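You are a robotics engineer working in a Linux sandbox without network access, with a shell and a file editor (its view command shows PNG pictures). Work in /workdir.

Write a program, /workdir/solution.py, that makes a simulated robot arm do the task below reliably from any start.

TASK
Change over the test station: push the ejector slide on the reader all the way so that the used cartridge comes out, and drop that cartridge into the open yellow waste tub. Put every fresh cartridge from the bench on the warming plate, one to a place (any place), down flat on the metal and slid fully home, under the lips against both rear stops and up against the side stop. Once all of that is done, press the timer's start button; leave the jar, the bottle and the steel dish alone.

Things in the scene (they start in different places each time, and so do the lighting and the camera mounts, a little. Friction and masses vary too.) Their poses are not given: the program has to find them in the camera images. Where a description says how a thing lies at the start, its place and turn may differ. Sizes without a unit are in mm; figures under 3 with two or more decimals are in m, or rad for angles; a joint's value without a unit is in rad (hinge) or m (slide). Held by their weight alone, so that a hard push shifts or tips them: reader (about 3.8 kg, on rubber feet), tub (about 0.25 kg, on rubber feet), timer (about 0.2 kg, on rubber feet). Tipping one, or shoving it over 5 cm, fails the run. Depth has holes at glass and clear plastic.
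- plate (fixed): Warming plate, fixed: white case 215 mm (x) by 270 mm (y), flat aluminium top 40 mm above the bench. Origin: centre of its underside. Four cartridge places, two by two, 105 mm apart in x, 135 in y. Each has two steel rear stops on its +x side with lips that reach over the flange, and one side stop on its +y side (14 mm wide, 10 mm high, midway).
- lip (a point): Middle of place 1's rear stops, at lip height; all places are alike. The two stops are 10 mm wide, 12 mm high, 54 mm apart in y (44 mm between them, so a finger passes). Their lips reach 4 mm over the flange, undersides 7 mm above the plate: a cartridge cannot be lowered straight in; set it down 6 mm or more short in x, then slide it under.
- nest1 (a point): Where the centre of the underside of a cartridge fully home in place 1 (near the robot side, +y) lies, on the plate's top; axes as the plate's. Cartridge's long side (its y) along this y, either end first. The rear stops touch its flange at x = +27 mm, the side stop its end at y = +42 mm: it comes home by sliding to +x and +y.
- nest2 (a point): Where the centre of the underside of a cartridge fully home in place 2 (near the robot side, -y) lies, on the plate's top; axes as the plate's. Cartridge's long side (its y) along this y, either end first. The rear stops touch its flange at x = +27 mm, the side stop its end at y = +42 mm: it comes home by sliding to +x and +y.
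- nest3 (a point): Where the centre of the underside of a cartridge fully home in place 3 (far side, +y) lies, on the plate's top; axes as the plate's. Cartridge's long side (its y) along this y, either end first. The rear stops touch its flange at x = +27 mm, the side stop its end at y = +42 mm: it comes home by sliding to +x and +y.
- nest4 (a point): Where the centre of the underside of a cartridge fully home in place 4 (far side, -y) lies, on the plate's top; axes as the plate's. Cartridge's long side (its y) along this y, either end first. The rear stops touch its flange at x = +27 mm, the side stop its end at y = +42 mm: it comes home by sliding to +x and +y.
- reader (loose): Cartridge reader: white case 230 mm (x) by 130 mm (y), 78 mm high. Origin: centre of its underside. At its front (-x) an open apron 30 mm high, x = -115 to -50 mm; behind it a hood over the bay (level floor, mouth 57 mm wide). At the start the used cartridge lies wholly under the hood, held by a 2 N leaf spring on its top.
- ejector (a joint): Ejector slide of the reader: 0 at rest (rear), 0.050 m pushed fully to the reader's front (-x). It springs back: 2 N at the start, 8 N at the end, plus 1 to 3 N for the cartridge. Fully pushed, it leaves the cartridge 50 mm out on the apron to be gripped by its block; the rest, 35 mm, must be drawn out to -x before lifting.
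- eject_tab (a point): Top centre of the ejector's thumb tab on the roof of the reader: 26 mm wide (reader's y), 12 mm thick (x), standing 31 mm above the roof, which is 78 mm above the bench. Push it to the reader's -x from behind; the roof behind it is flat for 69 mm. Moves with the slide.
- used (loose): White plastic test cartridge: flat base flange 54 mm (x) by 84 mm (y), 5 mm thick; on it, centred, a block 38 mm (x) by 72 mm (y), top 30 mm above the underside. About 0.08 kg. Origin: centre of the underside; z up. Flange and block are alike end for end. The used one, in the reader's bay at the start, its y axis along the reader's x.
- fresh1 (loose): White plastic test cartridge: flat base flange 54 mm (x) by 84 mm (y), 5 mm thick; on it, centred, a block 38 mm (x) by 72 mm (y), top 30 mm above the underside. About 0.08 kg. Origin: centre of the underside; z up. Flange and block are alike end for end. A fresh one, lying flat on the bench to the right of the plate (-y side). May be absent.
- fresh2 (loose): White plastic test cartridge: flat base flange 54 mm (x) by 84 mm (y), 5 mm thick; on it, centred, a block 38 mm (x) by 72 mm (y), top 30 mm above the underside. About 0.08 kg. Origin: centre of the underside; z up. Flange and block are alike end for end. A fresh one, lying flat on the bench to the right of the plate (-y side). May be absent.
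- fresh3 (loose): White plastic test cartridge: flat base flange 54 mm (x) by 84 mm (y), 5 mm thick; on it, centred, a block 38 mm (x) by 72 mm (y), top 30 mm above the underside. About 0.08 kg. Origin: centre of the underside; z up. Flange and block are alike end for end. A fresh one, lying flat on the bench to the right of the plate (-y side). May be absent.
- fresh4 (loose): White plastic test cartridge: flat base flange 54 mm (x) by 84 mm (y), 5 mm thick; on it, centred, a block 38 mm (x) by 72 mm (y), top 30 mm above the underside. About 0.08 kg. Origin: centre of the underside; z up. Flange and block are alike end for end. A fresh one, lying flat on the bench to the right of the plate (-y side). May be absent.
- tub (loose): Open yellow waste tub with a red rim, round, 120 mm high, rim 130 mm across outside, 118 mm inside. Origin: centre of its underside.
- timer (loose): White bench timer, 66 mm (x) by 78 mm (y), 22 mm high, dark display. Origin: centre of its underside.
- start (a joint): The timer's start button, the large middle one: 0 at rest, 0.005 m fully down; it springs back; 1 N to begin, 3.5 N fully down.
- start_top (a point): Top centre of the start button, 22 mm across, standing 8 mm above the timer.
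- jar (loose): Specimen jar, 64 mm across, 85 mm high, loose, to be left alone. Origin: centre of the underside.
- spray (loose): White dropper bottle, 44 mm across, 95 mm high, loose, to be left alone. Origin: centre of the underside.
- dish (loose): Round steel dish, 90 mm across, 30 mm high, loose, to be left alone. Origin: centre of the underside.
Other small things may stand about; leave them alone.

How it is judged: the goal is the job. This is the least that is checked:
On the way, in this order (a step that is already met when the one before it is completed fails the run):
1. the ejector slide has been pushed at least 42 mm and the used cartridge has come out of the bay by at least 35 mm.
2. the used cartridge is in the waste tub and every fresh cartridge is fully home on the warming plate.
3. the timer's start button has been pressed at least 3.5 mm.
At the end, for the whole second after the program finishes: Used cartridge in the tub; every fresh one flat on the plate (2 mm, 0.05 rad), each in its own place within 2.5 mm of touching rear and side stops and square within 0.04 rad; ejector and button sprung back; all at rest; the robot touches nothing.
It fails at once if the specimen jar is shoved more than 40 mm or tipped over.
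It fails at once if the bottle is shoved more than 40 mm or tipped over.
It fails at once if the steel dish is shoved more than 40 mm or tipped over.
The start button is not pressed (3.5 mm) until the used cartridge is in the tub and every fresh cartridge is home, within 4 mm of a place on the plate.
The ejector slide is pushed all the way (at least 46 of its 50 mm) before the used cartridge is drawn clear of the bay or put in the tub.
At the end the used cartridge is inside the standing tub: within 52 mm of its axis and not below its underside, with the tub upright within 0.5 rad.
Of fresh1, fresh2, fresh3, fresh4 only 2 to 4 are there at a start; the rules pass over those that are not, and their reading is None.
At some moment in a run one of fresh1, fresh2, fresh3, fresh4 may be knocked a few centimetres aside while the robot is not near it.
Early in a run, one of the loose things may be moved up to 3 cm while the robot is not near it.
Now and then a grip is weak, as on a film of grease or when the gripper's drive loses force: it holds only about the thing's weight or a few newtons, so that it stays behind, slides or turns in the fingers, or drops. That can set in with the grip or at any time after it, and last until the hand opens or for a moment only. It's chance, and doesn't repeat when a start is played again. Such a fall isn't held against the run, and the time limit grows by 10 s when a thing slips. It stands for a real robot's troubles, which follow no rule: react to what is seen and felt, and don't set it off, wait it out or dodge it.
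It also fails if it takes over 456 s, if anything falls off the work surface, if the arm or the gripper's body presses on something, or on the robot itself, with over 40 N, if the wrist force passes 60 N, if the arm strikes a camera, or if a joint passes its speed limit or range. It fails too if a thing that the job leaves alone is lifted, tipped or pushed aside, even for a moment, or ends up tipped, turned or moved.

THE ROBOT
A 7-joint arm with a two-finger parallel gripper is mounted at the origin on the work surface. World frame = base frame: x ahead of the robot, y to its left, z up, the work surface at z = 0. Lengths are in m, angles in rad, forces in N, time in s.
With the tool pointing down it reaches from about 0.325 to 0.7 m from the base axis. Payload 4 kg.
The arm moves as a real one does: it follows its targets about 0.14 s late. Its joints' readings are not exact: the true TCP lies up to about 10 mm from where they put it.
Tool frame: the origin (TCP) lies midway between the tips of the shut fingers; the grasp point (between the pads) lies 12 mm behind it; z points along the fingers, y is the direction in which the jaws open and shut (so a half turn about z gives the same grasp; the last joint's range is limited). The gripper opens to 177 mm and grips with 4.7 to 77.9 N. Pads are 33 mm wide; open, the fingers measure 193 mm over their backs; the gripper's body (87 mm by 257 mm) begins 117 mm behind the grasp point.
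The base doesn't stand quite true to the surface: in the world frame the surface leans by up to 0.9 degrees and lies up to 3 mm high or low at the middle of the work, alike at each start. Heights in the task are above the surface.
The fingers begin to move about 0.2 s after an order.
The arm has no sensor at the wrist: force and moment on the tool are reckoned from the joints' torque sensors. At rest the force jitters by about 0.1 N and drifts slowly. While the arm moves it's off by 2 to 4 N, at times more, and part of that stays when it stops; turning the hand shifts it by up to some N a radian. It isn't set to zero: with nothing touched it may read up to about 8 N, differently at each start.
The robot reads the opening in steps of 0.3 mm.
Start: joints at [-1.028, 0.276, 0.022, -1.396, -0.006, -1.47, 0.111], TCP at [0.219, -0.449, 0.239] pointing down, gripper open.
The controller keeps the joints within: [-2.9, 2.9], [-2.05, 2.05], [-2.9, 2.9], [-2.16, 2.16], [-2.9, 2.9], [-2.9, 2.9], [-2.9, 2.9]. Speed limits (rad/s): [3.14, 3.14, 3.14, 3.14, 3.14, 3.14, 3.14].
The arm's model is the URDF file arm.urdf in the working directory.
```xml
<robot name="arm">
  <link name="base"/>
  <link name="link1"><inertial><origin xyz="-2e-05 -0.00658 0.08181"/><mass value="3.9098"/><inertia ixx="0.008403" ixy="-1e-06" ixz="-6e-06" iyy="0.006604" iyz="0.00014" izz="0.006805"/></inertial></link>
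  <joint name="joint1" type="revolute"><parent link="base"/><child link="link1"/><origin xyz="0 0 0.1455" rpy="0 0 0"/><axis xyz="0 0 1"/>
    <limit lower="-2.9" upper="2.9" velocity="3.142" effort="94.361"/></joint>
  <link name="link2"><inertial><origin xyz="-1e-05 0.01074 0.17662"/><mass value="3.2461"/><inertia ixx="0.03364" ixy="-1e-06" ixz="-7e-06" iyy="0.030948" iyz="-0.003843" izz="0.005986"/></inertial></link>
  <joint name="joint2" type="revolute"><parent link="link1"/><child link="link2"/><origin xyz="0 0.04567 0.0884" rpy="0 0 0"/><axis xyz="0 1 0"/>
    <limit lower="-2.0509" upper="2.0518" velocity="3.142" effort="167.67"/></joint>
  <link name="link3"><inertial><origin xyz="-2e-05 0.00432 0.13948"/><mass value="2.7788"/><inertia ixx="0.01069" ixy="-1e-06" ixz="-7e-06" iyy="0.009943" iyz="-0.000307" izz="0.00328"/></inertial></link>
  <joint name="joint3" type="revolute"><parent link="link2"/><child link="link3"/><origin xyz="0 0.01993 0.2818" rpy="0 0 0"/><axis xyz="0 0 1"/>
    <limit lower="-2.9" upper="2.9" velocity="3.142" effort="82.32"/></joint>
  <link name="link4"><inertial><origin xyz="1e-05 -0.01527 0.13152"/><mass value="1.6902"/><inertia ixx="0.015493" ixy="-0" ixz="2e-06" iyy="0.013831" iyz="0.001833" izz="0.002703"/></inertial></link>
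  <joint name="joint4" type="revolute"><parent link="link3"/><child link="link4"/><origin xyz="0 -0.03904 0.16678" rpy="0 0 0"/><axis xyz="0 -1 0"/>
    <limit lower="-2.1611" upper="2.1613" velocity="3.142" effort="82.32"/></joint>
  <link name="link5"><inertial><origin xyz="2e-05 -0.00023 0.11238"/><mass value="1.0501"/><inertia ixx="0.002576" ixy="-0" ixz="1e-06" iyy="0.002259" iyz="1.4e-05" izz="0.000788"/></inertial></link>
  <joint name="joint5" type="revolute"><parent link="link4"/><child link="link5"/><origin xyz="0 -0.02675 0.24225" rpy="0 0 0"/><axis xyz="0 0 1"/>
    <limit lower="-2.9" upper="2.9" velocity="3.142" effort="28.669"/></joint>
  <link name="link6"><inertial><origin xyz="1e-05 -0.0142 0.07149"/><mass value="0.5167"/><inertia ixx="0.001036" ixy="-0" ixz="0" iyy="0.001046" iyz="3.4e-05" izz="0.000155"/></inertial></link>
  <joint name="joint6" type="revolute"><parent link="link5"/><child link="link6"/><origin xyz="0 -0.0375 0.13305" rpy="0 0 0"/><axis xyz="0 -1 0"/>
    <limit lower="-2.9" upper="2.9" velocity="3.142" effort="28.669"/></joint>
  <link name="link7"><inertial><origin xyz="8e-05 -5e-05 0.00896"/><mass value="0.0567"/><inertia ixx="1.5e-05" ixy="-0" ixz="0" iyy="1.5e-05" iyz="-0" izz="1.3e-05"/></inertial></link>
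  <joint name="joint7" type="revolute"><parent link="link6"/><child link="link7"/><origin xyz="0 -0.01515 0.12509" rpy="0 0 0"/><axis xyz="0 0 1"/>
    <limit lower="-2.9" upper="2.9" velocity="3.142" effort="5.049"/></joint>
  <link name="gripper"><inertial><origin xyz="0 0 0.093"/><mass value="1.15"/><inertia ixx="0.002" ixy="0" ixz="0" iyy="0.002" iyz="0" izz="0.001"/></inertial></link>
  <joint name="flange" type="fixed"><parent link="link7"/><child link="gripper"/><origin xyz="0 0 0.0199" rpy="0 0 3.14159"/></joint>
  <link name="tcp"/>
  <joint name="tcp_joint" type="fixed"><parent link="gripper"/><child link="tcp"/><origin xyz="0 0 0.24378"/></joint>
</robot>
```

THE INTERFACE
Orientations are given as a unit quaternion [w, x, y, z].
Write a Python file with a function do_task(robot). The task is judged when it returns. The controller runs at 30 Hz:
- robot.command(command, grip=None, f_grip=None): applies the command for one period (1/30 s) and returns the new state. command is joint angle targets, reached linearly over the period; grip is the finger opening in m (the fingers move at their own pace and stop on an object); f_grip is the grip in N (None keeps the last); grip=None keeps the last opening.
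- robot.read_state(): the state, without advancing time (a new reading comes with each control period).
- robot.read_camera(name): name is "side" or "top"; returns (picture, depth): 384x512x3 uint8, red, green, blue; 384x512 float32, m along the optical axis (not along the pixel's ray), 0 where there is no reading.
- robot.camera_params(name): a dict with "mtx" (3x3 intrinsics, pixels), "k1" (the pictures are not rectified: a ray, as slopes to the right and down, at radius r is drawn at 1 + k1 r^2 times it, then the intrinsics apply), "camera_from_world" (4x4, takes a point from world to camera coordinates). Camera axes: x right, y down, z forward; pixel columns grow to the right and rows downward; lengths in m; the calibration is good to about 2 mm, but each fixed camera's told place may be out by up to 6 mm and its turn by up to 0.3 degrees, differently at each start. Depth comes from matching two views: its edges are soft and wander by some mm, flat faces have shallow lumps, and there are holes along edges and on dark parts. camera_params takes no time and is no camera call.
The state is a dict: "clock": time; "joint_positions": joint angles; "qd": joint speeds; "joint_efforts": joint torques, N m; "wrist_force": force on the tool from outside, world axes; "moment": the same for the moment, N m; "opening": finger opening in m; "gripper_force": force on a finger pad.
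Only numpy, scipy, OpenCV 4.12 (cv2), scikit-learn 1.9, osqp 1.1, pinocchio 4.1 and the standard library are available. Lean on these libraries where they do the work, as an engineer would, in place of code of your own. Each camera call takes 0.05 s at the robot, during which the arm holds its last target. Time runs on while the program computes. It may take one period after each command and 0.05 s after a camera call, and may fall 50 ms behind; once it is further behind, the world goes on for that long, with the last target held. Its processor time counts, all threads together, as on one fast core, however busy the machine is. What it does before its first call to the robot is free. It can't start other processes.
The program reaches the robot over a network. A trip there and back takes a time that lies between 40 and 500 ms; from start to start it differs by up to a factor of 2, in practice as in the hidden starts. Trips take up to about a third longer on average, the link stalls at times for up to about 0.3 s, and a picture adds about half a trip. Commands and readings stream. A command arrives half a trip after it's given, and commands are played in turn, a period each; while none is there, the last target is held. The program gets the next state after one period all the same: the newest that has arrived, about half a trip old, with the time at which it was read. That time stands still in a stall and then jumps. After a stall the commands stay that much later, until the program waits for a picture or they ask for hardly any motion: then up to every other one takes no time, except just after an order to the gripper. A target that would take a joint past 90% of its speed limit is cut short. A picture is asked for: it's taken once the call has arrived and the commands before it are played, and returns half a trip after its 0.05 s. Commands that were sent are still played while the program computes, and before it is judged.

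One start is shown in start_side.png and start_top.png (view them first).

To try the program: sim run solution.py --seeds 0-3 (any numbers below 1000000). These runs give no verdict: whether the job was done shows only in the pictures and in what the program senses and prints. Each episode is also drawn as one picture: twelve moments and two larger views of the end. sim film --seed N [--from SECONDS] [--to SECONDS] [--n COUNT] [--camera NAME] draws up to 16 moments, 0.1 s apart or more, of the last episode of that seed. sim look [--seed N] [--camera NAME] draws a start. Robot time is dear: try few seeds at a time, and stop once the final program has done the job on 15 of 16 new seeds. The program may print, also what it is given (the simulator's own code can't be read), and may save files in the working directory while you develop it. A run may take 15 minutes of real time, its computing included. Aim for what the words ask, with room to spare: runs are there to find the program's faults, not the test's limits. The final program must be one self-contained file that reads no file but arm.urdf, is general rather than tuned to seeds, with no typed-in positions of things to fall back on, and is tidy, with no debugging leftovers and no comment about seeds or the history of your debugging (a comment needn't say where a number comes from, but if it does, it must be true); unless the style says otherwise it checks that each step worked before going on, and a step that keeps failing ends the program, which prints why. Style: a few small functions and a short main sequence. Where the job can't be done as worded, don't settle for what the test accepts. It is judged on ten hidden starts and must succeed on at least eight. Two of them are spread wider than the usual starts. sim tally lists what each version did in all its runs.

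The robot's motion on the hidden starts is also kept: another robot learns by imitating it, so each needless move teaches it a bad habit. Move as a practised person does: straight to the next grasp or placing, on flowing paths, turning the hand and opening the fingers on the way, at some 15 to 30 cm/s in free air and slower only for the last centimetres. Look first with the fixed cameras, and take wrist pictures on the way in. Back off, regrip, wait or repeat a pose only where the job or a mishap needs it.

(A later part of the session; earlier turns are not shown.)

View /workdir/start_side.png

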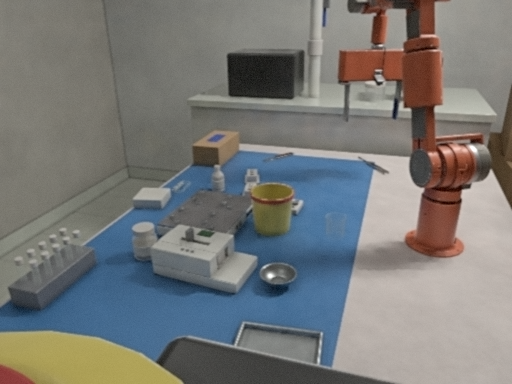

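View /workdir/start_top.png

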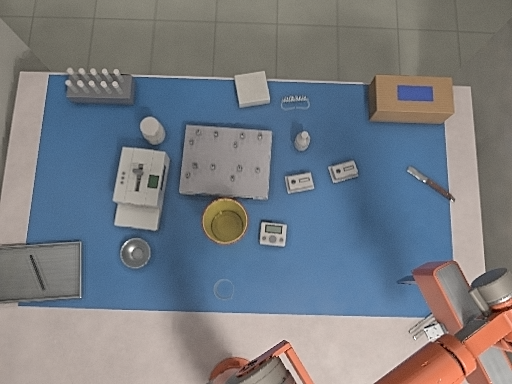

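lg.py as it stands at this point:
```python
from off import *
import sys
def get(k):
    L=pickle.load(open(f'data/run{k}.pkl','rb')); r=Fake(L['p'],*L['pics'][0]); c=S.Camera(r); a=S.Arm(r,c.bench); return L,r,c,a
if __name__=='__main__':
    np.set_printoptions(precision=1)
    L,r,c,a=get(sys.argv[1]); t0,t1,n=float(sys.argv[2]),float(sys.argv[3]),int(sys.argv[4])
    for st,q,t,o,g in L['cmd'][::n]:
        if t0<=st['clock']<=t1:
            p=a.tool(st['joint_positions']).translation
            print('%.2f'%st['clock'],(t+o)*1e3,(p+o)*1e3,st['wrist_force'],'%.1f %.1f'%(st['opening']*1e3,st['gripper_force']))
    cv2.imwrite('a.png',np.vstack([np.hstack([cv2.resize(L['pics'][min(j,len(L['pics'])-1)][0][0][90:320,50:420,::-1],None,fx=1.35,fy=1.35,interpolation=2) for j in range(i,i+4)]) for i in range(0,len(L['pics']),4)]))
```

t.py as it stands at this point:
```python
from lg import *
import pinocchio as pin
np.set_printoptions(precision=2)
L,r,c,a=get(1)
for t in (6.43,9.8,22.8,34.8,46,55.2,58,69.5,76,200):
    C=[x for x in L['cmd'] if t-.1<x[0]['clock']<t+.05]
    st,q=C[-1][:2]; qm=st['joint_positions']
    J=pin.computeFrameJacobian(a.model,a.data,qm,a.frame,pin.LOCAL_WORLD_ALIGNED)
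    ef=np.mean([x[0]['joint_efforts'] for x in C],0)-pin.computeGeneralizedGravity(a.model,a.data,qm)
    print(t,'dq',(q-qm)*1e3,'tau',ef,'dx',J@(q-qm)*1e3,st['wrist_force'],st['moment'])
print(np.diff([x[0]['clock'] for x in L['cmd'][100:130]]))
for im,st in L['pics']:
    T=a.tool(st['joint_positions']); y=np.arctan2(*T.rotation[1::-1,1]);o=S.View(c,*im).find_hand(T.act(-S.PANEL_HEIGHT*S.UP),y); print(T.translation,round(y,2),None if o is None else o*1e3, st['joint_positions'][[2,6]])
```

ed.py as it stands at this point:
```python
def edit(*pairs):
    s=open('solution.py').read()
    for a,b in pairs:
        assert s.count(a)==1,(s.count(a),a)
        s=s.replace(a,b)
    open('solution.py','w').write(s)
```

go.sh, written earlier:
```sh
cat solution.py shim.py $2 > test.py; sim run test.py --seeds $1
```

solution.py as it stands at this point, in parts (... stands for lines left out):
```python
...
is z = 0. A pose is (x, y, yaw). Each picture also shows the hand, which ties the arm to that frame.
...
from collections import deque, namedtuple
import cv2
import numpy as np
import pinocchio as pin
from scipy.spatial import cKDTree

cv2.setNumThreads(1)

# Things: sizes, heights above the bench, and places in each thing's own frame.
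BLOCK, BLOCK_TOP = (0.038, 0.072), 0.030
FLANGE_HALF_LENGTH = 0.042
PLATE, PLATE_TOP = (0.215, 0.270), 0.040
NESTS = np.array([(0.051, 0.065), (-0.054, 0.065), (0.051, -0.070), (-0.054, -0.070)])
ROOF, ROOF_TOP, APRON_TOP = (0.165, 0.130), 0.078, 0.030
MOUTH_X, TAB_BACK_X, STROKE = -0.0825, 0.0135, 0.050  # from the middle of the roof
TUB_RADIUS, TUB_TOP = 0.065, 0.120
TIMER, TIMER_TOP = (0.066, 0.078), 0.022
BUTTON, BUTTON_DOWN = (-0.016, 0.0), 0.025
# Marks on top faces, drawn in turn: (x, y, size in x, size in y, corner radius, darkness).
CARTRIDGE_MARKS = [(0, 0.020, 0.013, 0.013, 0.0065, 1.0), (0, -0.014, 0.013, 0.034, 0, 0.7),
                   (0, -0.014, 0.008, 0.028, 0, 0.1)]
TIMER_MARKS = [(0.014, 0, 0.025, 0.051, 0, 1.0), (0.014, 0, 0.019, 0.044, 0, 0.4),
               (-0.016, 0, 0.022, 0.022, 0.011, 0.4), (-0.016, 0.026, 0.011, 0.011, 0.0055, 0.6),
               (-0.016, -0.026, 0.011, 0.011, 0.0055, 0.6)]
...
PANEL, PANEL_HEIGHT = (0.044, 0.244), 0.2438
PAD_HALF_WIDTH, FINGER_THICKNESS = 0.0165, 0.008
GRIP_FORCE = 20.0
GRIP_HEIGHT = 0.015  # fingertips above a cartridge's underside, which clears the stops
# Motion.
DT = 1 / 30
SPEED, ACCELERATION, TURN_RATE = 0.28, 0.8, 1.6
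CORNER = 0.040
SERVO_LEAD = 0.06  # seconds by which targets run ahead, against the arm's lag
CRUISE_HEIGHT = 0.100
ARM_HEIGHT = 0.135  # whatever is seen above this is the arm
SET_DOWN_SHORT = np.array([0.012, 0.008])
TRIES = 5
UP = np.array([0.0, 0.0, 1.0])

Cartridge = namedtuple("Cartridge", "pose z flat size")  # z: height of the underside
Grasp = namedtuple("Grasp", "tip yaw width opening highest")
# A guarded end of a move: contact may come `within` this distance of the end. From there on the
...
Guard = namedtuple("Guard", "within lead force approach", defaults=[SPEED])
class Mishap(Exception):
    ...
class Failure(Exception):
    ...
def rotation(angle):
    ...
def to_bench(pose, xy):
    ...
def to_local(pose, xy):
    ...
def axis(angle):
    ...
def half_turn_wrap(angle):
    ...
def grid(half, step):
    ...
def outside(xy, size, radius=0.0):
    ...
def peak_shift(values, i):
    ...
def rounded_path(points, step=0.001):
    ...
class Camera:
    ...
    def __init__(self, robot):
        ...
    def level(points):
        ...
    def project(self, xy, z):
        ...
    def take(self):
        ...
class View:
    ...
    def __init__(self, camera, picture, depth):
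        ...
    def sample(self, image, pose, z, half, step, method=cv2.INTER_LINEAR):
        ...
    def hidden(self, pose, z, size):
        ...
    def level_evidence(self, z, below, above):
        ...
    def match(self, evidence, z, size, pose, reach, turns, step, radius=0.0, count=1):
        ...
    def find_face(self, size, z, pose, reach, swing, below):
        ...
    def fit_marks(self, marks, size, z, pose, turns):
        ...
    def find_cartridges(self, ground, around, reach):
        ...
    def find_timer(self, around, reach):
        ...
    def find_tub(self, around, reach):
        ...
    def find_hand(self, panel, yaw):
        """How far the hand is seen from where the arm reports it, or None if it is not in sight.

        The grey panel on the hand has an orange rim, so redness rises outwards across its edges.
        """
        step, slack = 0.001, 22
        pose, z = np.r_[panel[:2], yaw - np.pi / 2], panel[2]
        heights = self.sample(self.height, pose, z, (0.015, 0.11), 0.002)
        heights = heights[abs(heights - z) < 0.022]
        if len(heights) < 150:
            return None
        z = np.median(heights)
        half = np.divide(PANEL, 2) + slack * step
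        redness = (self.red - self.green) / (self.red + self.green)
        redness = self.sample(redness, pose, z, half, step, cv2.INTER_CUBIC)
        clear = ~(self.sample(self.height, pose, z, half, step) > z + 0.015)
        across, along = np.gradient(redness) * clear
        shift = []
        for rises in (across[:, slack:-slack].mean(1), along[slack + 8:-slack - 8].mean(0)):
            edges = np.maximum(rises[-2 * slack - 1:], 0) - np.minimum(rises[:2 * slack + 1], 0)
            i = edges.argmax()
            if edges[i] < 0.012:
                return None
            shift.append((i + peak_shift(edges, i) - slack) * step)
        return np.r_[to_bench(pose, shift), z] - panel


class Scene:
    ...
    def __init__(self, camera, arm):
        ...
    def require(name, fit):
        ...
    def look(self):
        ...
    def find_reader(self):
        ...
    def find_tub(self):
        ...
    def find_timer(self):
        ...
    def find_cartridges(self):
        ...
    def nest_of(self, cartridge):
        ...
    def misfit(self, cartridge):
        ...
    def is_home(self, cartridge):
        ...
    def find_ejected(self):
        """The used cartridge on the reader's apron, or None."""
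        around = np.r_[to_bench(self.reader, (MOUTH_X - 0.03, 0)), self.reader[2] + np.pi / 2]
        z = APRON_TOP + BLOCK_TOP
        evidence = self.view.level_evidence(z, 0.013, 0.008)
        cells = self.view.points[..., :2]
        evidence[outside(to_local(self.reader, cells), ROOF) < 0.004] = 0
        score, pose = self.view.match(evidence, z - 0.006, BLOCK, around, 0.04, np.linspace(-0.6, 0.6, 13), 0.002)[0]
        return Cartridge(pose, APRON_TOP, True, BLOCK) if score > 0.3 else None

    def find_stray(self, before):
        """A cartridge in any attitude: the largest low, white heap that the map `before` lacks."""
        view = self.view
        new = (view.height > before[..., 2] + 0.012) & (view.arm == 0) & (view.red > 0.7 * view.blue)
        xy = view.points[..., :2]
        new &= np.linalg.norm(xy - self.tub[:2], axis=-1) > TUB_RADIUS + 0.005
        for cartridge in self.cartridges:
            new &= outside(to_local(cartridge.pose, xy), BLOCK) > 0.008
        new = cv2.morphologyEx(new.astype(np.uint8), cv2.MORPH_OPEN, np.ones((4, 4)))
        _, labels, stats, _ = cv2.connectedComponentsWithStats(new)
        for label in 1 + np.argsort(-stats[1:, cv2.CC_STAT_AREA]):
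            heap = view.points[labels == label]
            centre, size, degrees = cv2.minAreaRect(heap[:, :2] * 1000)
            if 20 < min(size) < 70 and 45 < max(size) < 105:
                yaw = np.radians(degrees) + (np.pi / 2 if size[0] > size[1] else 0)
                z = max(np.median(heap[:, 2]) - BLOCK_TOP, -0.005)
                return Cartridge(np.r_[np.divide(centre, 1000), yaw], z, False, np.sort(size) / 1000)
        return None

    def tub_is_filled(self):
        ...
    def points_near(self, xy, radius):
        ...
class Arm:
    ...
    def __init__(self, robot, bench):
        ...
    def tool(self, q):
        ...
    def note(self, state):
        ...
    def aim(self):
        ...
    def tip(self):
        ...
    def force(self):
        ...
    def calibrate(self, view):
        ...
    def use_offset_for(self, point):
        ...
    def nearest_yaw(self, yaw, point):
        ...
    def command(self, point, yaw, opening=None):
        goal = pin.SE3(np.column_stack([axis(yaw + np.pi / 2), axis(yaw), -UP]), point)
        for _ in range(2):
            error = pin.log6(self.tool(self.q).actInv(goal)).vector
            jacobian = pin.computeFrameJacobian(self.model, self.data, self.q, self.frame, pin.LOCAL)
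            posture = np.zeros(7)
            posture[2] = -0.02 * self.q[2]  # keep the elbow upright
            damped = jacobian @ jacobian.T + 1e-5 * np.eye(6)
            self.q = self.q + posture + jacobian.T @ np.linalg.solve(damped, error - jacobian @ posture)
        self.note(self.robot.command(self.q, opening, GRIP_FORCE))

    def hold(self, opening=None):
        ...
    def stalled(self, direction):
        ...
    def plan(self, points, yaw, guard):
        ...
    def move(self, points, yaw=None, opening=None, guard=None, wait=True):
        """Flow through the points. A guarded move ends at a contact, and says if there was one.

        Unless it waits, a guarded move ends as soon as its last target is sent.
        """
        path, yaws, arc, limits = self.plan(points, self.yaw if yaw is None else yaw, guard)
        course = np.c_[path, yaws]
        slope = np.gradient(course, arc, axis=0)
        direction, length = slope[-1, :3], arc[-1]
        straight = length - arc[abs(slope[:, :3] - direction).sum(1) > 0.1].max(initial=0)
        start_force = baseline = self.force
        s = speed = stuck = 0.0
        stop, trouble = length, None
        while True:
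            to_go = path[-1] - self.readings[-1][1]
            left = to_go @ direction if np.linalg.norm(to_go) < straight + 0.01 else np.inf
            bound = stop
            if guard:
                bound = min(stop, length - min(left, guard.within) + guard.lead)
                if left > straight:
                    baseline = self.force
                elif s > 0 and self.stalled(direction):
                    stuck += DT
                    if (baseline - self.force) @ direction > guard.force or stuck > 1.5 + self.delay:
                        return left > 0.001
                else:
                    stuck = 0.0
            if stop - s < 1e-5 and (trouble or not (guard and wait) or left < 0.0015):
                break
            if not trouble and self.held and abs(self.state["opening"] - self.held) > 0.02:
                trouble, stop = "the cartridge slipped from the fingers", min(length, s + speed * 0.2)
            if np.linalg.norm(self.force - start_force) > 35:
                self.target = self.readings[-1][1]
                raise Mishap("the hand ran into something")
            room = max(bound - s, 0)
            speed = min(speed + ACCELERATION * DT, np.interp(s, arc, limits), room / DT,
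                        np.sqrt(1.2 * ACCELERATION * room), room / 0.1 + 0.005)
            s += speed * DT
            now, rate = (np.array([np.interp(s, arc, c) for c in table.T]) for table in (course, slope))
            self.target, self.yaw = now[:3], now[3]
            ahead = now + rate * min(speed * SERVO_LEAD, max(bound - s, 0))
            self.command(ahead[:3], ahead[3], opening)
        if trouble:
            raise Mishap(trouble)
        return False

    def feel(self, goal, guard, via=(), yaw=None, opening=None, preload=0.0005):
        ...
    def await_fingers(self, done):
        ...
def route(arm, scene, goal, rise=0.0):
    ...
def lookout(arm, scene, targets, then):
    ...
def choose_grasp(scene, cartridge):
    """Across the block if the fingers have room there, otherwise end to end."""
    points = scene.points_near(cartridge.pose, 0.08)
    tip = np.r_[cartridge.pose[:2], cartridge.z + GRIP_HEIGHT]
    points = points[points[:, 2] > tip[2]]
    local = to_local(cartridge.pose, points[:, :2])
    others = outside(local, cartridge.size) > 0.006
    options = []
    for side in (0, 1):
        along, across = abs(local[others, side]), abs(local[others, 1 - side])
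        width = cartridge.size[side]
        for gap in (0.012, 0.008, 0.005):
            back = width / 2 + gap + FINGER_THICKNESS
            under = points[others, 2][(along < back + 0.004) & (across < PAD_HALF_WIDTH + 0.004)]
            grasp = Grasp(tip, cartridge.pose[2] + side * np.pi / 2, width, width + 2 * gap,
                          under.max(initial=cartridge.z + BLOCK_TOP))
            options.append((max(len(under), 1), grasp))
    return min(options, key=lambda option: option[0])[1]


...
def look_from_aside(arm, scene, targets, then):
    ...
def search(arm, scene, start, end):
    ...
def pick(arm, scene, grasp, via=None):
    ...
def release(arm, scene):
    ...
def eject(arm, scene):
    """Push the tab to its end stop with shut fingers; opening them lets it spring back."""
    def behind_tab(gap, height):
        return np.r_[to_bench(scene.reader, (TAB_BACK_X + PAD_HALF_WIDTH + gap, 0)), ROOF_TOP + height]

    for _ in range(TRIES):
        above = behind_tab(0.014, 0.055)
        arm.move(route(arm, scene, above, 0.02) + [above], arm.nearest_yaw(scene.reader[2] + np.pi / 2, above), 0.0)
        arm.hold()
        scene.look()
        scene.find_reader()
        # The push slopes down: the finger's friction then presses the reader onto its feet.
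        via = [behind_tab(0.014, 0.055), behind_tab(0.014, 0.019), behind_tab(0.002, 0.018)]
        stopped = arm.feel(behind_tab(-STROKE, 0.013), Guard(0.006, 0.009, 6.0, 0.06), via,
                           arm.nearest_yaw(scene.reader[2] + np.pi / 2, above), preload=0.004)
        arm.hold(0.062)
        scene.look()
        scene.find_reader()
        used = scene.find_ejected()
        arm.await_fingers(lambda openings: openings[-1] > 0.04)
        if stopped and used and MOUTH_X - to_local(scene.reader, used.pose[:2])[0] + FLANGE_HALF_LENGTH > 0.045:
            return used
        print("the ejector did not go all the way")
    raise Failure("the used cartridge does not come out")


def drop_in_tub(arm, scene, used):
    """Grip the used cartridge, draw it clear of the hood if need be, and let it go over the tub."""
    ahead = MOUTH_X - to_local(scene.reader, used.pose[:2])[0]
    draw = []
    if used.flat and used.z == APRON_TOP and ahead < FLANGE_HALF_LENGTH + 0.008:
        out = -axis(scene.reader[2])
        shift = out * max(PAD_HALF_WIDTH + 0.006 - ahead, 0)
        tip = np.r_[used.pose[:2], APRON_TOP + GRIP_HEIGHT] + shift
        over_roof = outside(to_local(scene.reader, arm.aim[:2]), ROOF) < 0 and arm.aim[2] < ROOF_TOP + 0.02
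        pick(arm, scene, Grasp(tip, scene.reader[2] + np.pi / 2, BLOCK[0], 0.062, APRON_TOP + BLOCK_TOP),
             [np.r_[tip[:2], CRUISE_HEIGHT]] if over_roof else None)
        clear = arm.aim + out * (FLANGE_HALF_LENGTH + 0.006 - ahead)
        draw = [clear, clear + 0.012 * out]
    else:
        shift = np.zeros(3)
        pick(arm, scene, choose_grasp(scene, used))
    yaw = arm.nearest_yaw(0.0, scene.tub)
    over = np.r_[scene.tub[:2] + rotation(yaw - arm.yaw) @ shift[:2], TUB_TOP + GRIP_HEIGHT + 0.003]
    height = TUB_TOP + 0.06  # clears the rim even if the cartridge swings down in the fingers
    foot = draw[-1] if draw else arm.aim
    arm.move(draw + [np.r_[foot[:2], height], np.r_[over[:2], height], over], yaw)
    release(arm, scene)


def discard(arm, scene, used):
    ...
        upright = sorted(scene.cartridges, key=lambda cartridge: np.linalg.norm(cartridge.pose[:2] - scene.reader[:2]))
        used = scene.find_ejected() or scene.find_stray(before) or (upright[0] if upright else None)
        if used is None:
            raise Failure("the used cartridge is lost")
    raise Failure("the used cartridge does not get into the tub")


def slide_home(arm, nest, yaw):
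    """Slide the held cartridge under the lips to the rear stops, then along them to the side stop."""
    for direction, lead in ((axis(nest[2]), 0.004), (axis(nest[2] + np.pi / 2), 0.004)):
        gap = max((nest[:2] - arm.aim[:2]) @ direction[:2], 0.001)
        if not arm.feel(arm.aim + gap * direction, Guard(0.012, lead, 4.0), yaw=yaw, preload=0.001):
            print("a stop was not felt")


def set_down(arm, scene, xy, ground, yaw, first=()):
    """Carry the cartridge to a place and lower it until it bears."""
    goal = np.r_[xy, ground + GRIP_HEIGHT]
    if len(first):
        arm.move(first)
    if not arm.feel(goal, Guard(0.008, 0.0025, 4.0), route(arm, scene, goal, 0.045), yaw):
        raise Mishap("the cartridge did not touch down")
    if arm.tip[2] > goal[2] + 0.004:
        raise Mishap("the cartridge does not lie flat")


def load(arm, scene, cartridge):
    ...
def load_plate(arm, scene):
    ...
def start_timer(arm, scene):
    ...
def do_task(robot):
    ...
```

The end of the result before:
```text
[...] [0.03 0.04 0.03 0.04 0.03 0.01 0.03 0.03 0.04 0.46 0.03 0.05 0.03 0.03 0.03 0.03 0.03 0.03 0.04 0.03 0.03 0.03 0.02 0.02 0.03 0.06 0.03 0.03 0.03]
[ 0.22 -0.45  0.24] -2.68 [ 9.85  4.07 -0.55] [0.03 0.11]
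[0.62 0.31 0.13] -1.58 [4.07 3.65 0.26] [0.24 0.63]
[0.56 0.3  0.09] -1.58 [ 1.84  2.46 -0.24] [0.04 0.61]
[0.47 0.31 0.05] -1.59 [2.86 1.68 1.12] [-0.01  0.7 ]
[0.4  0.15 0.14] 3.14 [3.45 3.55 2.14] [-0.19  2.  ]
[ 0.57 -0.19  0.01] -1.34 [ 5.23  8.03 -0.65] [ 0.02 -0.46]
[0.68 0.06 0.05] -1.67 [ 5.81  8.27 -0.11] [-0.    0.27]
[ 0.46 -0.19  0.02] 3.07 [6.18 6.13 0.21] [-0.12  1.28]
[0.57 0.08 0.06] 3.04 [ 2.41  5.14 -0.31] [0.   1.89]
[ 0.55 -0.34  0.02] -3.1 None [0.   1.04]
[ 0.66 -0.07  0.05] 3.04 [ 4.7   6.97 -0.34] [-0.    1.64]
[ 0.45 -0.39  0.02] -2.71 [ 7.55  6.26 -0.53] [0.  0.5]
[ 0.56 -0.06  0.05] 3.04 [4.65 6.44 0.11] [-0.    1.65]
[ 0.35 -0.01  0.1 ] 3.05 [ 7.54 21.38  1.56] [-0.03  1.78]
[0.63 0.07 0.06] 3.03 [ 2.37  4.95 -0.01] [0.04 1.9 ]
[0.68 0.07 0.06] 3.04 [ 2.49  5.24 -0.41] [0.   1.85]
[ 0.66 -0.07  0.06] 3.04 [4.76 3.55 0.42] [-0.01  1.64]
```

```bash
cd /workdir; cat > hv.py <<'E'
from lg import *
out=[]
for k in sys.argv[1:]:
  L,r,c,a=get(k)
  for im,st in L['pics'][1:]:
    T=a.tool(st['joint_positions']); y=np.arctan2(*T.rotation[1::-1,1]);v=S.View(c,*im);p=T.act(-S.PANEL_HEIGHT*S.UP);o=v.find_hand(p,y)
    ok=o is not None
    p=p+(o if ok else 0); I=v.sample(im[0],np.r_[p[:2],y-np.pi/2],p[2],(.05,.15),.0006,2)[...,::-1].copy()
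    for u in (-1,1):
        for w in (-1,1): cv2.drawMarker(I,(int(250+u*203.3),int(83+w*36.7)),(0,255,0) if ok else (255,0,0),0,14)
    cv2.putText(I,str((o*1e3).round(1)) if ok else '-',(5,15),0,.5,(0,255,255)); out.append(I)
out+=[out[0]*0]*(-len(out)%4)
cv2.imwrite('a.png',np.vstack([np.hstack(out[i:i+4]) for i in range(0,len(out),4)]))
E
python hv.py 1
```

View /workdir/a.png

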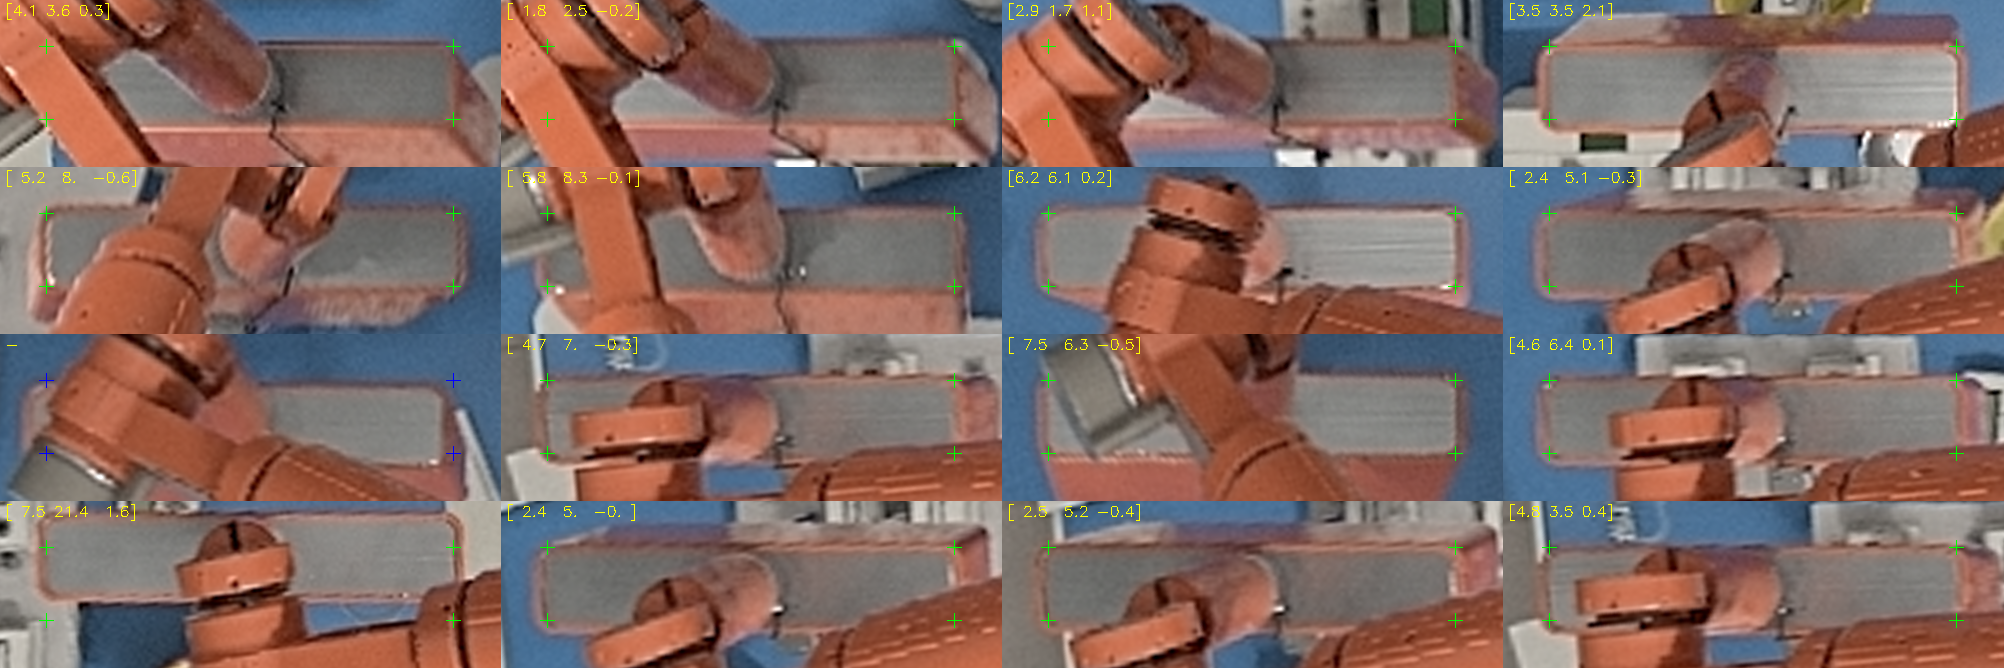

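```bash
cd /workdir; cat > t.py <<'E'
from lg import *
L,r,c,a=get(1); sc=S.Scene(c,a); R=sc.reader.copy(); out=[]
for j in (0,2,3,7):
    im,st=L['pics'][j]
    v=S.View(c,*im); print(v.find_face(S.ROOF,S.ROOF_TOP,R,.045,.3,.012))
    for z in (.06,):
        I=v.sample(im[0],R,z,(.17,.1),.0004,2)[::-1,::-1,::-1].copy(); I[::8,250]=(0,0,255);I[::8,203]=(0,0,255);I[::8,297]=(0,0,255); out.append(I)
cv2.imwrite('a.png',np.hstack(out))
E
python t.py
```

View /workdir/a.png

```text
(np.float32(0.8676074), array([ 0.5802,  0.3094, -0.0048]))
(np.float32(0.31995195), array([ 0.5812,  0.3092, -0.0171]))
(np.float32(0.52952677), array([ 0.5774,  0.308 , -0.0173]))
(np.float32(0.85080934), array([ 0.5775,  0.3073, -0.0101]))
```

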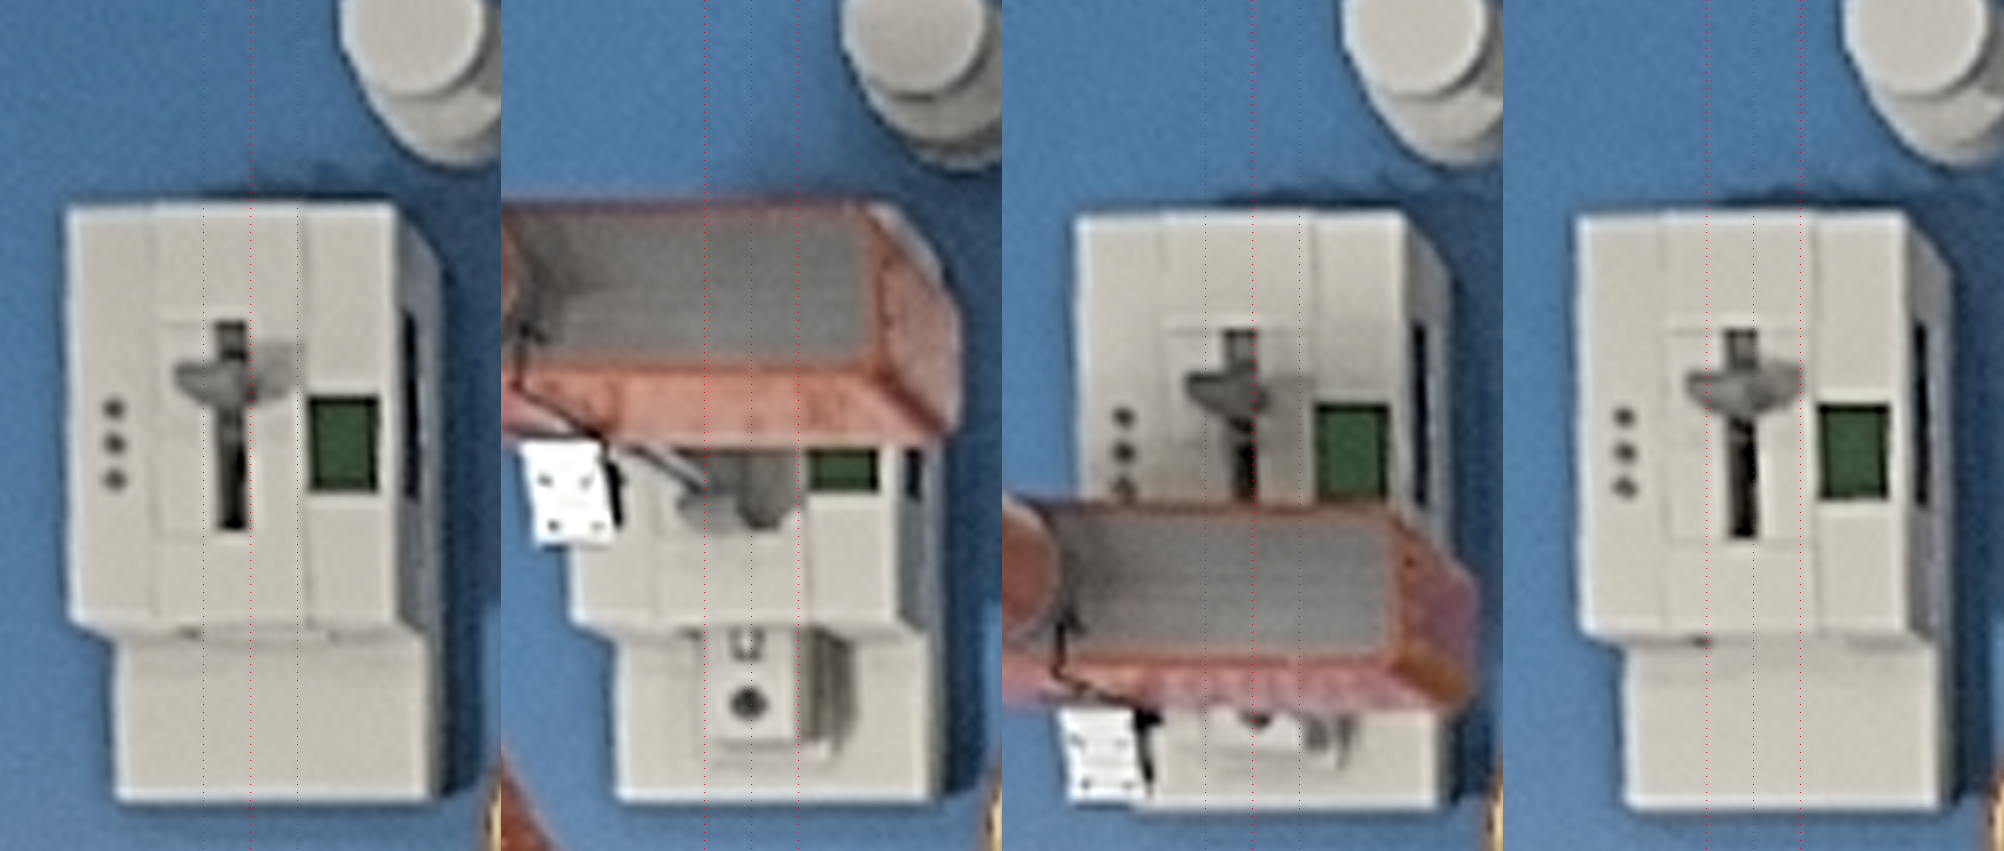

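```bash
cd /workdir; python - <<'E'
from ed import edit
s=open('solution.py').read()
mv=s[s.index("        start_force = baseline = self.force"):s.index("            if not trouble and self.held")]
ik=s[s.index("        for _ in range(2):\n            error"):s.index("        self.note(self.robot.command")]
sl=s[s.index("def slide_home"):s.index("def set_down")]
fe=s[s.index("        around = np.r_[to_bench(self.reader, (MOUTH_X"):s.index("    def find_stray")]
edit(
("[(0.051, 0.065), (-0.054, 0.065), (0.051, -0.070), (-0.054, -0.070)]","[(0.0493, 0.0657), (-0.0557, 0.0657), (0.0493, -0.0693), (-0.0557, -0.0693)]"),
("[0.012, 0.008]","[0.012, 0.006]"),
(mv,'''        start_force = baseline = self.force
        s = speed = stuck = 0.0
        stop, trouble = length, None
        while True:
            reached = self.readings[-1][1]
            i = np.linalg.norm(path - reached, axis=1).argmin()
            left = length - arc[i] - (reached - path[i]) @ slope[i, :3]
            bound = stop
            if guard:
                bound = min(stop, length - min(left, guard.within) + guard.lead)
                if left > straight:
                    baseline = self.force
                stuck = stuck + DT if bound - s < 0.001 and self.stalled(direction) else 0.0
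                if stuck and (baseline - self.force) @ direction > guard.force or stuck > 1.0 + self.delay:
                    return True
            if stop - s < 1e-5 and (trouble or not (guard and wait) or left < 0.0015):
                break
'''),
(ik,'''        joints = [0, 1, 3, 4, 5, 6]  # the third joint stays put, which keeps the elbow upright
        self.q = self.q.copy()
        for _ in range(2):
            error = pin.log6(self.tool(self.q).actInv(goal)).vector
            jacobian = pin.computeFrameJacobian(self.model, self.data, self.q, self.frame, pin.LOCAL)[:, joints]
            self.q[joints] += np.linalg.solve(jacobian.T @ jacobian + 1e-5 * np.eye(6), jacobian.T @ error)
'''),
(sl,'''def slide_home(arm, nest, yaw):
    """Slide the held cartridge to the side stop, then along it under the lips to the rear stops.

    The arm is soft sideways, so the push left on the side stop keeps the cartridge against it.
    """
    for direction, guard, preload in ((axis(nest[2] + np.pi / 2), Guard(0.022, 0.011, 2.5, 0.05), 0.008),
                                      (axis(nest[2]), Guard(0.012, 0.005, 5.0, 0.04), 0.001)):
        gap = max((nest[:2] - arm.aim[:2]) @ direction[:2], 0.001)
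        if not arm.feel(arm.aim + gap * direction, guard, yaw=yaw, preload=preload):
            print("a stop was not felt")


'''),
("route(arm, scene, goal, 0.045), yaw):","route(arm, scene, goal, 0.045), yaw, preload=-0.0002):"),
(fe,'''        z = APRON_TOP + BLOCK_TOP
        evidence = self.view.level_evidence(z, 0.013, 0.008)
        evidence[outside(to_local(self.reader, self.view.points[..., :2]), ROOF) < 0.004] = 0
        around = np.r_[to_bench(self.reader, (MOUTH_X - 0.03, 0)), self.reader[2] + np.pi / 2]
        score, pose = self.view.match(evidence, z - 0.006, BLOCK, around, 0.04, [0], 0.002)[0]
        if self.ahead_of_mouth(pose) > FLANGE_HALF_LENGTH:  # clear of the bay, so free to have turned
            turns = np.linspace(-0.7, 0.7, 15)
            score, pose = self.view.match(evidence, z - 0.006, BLOCK, pose, 0.02, turns, 0.002)[0]
        return Cartridge(pose, APRON_TOP, True, BLOCK) if score > 0.3 else None

    def ahead_of_mouth(self, pose):
        return MOUTH_X - to_local(self.reader, pose[:2])[0]

'''),
("MOUTH_X - to_local(scene.reader, used.pose[:2])[0] + FLANGE","scene.ahead_of_mouth(used.pose) + FLANGE"),
("ahead = MOUTH_X - to_local(scene.reader, used.pose[:2])[0]","ahead = scene.ahead_of_mouth(used.pose)"),
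('''        arm.hold(0.062)
        scene.look()
''','''        arm.move([behind_tab(0.012 - STROKE, 0.016), behind_tab(0.014 - STROKE, 0.037)])
        arm.hold(0.062)
        scene.look()
'''),
("        arm.await_fingers(lambda openings: openings[-1] > 0.04)\n",""),
("with shut fingers; opening them lets it spring back.","with shut fingers, and lift them off it."),
('''        over_roof = outside(to_local(scene.reader, arm.aim[:2]), ROOF) < 0 and arm.aim[2] < ROOF_TOP + 0.02
''','''        over_roof = outside(to_local(scene.reader, arm.aim[:2]), ROOF) < 0
'''),
("[np.r_[tip[:2], CRUISE_HEIGHT]] if","[np.r_[tip[:2], arm.aim[2]]] if"),
('''        clear = ~(self.sample(self.height, pose, z, half, step) > z + 0.015)
''','''        above = self.sample(self.height, pose, z, half, step) - z
        clear = cv2.dilate((abs(above) < 0.015).astype(np.uint8), np.ones((11, 11))) & ~(above > 0.015)
'''),
("edges[i] < 0.012","edges[i] < 0.008"),
("points[:, 2] > tip[2]]","points[:, 2] > tip[2] + 0.003]"),
("cartridge.size) > 0.006","cartridge.size) > 0.009"),
("max(len(under), 1)","max(len(under), 2)"),
)
E
python hv.py 1; sh go.sh 0-1
```

```text
seed 0: ran (65.33 s, 0.48 s of it while the program computed)
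  peaks (forces smoothed over 0.04 s; joint_speed as a share of its limit): {'wrist_N': 21.39, 'joint_speed': 0.44}
  printed:
           set() [ 555.  -335.7   47.5    0. ] [ 576.  -189.4  233.5    0. ] [ 457.  -384.3  436.     0. ] [ 461.8 -181.9  -70.4    0. ]
    0.4 n 4 plate [623.8  13.1 -96.3] reader [580.2 309.4  -4.1] tub [406.8 136.8   0. ] timer [ 445.   -35.1 -172.9]
    4.5  look [621.4 314.9 135.3] [-2.8  4.3  1.1]
    6.7  feel from 4.5 True past -0.2 [ 0.1 -3.6  1.3] dF [ 8.6 -0.8  0.5] op 0.5
    7.6  look [576.4 310.4 114.1] [ 1.8  3.1 -1.9]
    7.6  ejected ('[-4.6  1.6]', np.float64(0.0))
    9.9  look [477.9 310.6  47. ] [3.6 1.7 1.1]
           set() [ 461.8 -181.9  -69.2    0. ] [ 555.  -335.7   45.2    0. ] [ 575.9 -189.3  234.3    0. ] [ 456.9 -384.2  436.1    0. ]
    13.2  look [407.5 158.9 139. ] [3.3 5.2 1.4]
           set() [ 555.  -335.7   48.4    0. ] [ 457.  -384.4  436.3    0. ] [ 576.  -189.2  236.1    0. ] [ 461.7 -181.7  -68.5    0. ]
    17.1  look [ 579.7 -186.7   14.1] [ 5.5  6.  -0.3]
           set() [ 555.1 -336.    45.7    0. ] [ 457.  -384.4  435.4    0. ]
    20.3  feel from 17.3 True past 0.6 [ 0.9  0.2 -0.6] dF [0.4 0.7 5.8] op 37.8
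    21.1  feel from 20.3 True past 0.1 [0.2 0.1 0.2] dF [ 0.4 -3.9 -0.3] op 37.8
    22.0  feel from 21.1 True past -0.7 [-1.5 -7.9  0.5] dF [-8.9 -1.7  5.7] op 37.8
    22.5  look [679.9  75.5  54.6] [2.6 4.8 0.7]
           set() [ 555.  -335.8   45.8    0. ] [ 461.8 -181.9  -69.1    0. ] [ 457.  -384.2  437.4    0. ]
    26.5  look [ 462.6 -181.4   15.3] [ 6.1  6.2 -0. ]
           {0} [ 555.  -335.7   47.3    0. ] [ 457.  -384.2  438.     0. ] N0[  0.1   0.2 -11.7]
    29.5  feel from 26.7 True past -0.7 [ 0.7 -0.6  0.7] dF [0.5 0.8 4.2] op 37.8
    30.4  feel from 29.5 True past 0.1 [-0.2  0.1  0.3] dF [-1.6 -9.   1.2] op 37.8
    31.3  feel from 30.4 True past -0.0 [-0.8 -8.2  0.4] dF [-5.7  1.7  5.1] op 37.8
    31.7  look [574.7  83.7  55.8] [2.6 4.8 0.3]
           {0} [ 555.1 -335.8   44.     0. ] [ 457.  -384.4  435.3    0. ]
    36.0  look [ 556.1 -335.4   15. ] [ 6.6  6.3 -0.3]
           {0, 1} N0[  0.1   0.2 -11. ] N1[ 0.2  0.8 -7.9]
    38.8  feel from 36.2 True past -0.0 [0.5 0.2 0. ] dF [0.2 1.  3.6] op 38.1
    39.5  feel from 38.8 True past -0.4 [ 0.8 -0.5  0. ] dF [ 0.7 -4.   0.2] op 38.1
    40.5  feel from 39.5 True past -0.7 [-1.4 -8.   0.5] dF [-6.1 -2.2  2.2] op 38.1
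    40.9  look [665.5 -59.7  54.8] None
           {0, 1} [ 457.  -384.3  436.6    0. ]
    44.8  look [ 458.3 -384.    15. ] [ 7.7  6.3 -0.4]
           {0, 1, 2} N0[  0.1   0.2 -11.1] N1[ 0.2  0.8 -8. ] N2[ -0.4   0.3 -13.3]
    47.8  feel from 45.1 True past 0.2 [ 0.4  0.6 -0.2] dF [ 0.  -0.7  3.3] op 37.8
    48.5  feel from 47.8 True past -1.5 [ 0.4 -1.6  0. ] dF [ 1.6 -2.7 -0. ] op 37.8
    49.6  feel from 48.5 True past -0.5 [-1.3 -8.   0.3] dF [-5.6 -1.5  3.9] op 37.8
    50.0  look [561.9 -52.7  55.5] [5.2 4.8 0.4]
           {0, 1, 2}
    52.1  look [357.1  17.  101.6] [6.4 5.  2. ]
           {0, 1, 2, 3} N0[-40.6   0.8 -14.6] N3[-0.4  0.8 -4.7] N2[ -0.4   0.3 -11.9] N1[ 0.2  0.9 -7.8]
    55.0  look [638.7  78.6  54.9] [2.5 4.9 0. ]
           {0, 1, 2, 3} N3[-0.3  0.9 -6.1] N2[-0.4  0.3 -7.9]
    57.0  feel from 55.3 True past -0.0 [ 0.5 -0.6  0. ] dF [ 0.  -1.3  5. ] op 37.8
    57.7  feel from 57.0 True past 0.6 [-0.7  0.7  0. ] dF [-1.3 -4.2 -0. ] op 37.8
    58.6  feel from 57.7 True past -0.0 [-0.8 -8.   0.3] dF [-6.5  2.   5.5] op 38.1
    59.0  look [679.2  74.2  55. ] [ 2.8  5.1 -0. ]
           {1, 2, 3} N3[-0.3  0.9 -3.5] N2[-0.3  0.5 -5.8]
    60.8  look [554.5 142.1 100.5] [2.8 4.  0.7]
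           {0, 1, 2, 3} N0[  0.1   0.1 -11.3] N3[-0.3  1.  -0.1] N2[-0.4  0.4 -6.7] N1[-0.   0.6  0.7]
    63.1  feel from 60.9 True past -0.2 [ 0.2 -0.9  0.2] dF [-4.4  1.1 19.5] op 0.5
    63.8 done
    63.8 log 3
seed 1: ran (55.43 s, 0.19 s of it while the program computed)
  peaks (forces smoothed over 0.04 s; joint_speed as a share of its limit): {'wrist_N': 17.71, 'joint_speed': 0.47}
  printed:
           set() [ 472.1 -201.6  406.8    0. ] [ 397.5 -320.9  -55.8    0. ]
    0.6 n 2 plate [651.2   0.   83.8] reader [ 539.8  272.9 -101.2] tub [448.2 -56.4   0. ] timer [ 454.7   86.9 -306.6]
    4.6  look [578.2 282.  132.3] [-5.5 12.7 -1.5]
    7.0  feel from 4.6 True past -3.0 [ 2.3 -3.5  2.6] dF [12.7  0.4  0.4] op 0.5
    8.1  look [532.1 274.7 112.5] [-7.2 15.3 -5.4]
    8.1  ejected ('[-8.8 -0.1]', np.float64(0.0))
    10.9  look [437.4 282.8  46.9] [-5.7 12.1 -2.1]
           set() [ 397.6 -320.9  -59.7    0. ] [ 472.2 -201.6  407.4    0. ]
    14.7  look [451.3 -40.9 139.3] [-3.  12.7 -1.7]
           set() [ 397.7 -320.9  -57.9    0. ] [ 472.2 -201.6  408.2    0. ]
    18.4  look [ 474.2 -201.4   12.5] [-1.1 13.1 -4.3]
           set()
    21.3  feel from 18.5 True past 0.3 [ 0.5  0.2 -0.3] dF [0.  0.6 4.1] op 37.8
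    22.4  feel from 21.3 True past -1.3 [ 0.6 -1.3 -0.1] dF [ 0.9 -4.   6.5] op 37.8
    24.2  feel from 22.4 True past 0.6 [ 1.2 -8.   0.3] dF [-5.2  1.5 -3.5] op 37.8
    24.8  look [706.  -64.5  53.2] [-3.6 12.5 -2.7]
           set() [ 397.6 -320.9  -60.2    0. ] [447.6 -54.4 140.4   6.3]
    29.1  look [447.7 -54.5  21.1] [-2.9 12.7 -2.3]
           {2} [ 397.7 -320.9  -60.4    0. ] N2[-0.1  0.9 -6. ]
    31.8  feel from 29.3 True past -2.0 [ 0.3 -0.5  2. ] dF [-1.1 -0.8  2.9] op 37.8
    32.8  feel from 31.8 True past -1.2 [ 1.3 -1.1 -0.3] dF [ 0.1 -3.7  3.8] op 37.8
    35.6  feel from 32.8 True past 0.5 [ 1.1 -7.9  0.1] dF [-4.1 -2.2 -4.3] op 37.8
    36.3  look [601.5 -71.5  55.5] [-3.8  9.3 -2.2]
           {2} [ 397.7 -320.9  -60.8    0. ]
    40.7  look [ 397.7 -320.8   15.1] None
           {2, 3} N3[ 0.2  0.1 -6.3] N2[-0.1  1.  -5.3]
    44.9  feel from 41.0 True past -0.2 [0.9 0.7 0.2] dF [-0.6 -0.4  5.8] op 38.1
    45.7  feel from 44.9 True past -2.2 [ 1.2 -2.1 -0.1] dF [ 0.1 -3.4  0.3] op 38.1
    48.9  feel from 45.7 True past 0.7 [ 1.3 -7.9  0.5] dF [-3.5 -3.3  1.6] op 38.1
    49.5  look [589.2  60.1  55.2] [-5.8 12.8 -2.8]
           {2, 3} N3[ 0.3  0.2 -1.2] N2[-0.2  1.  -3.2]
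    51.4  look [464.  116.1 100.3] [-5.7 12.5 -2.6]
           {1, 2, 3} N2[-0.2  1.  -4.3] N3[ 0.2  0.2 -1.9] N1[-0.9 -0.1  2.3]
    53.1  feel from 51.4 True past 0.5 [-0.  -0.7 -0.5] dF [-2.5 -1.   8.9] op 0.5
    53.7 done
    53.7 log 2
seed 0 drawn, picture: /workdir/pics/film_14_0.png
seed 1 drawn, picture: /workdir/pics/film_14_1.png
2 run
```

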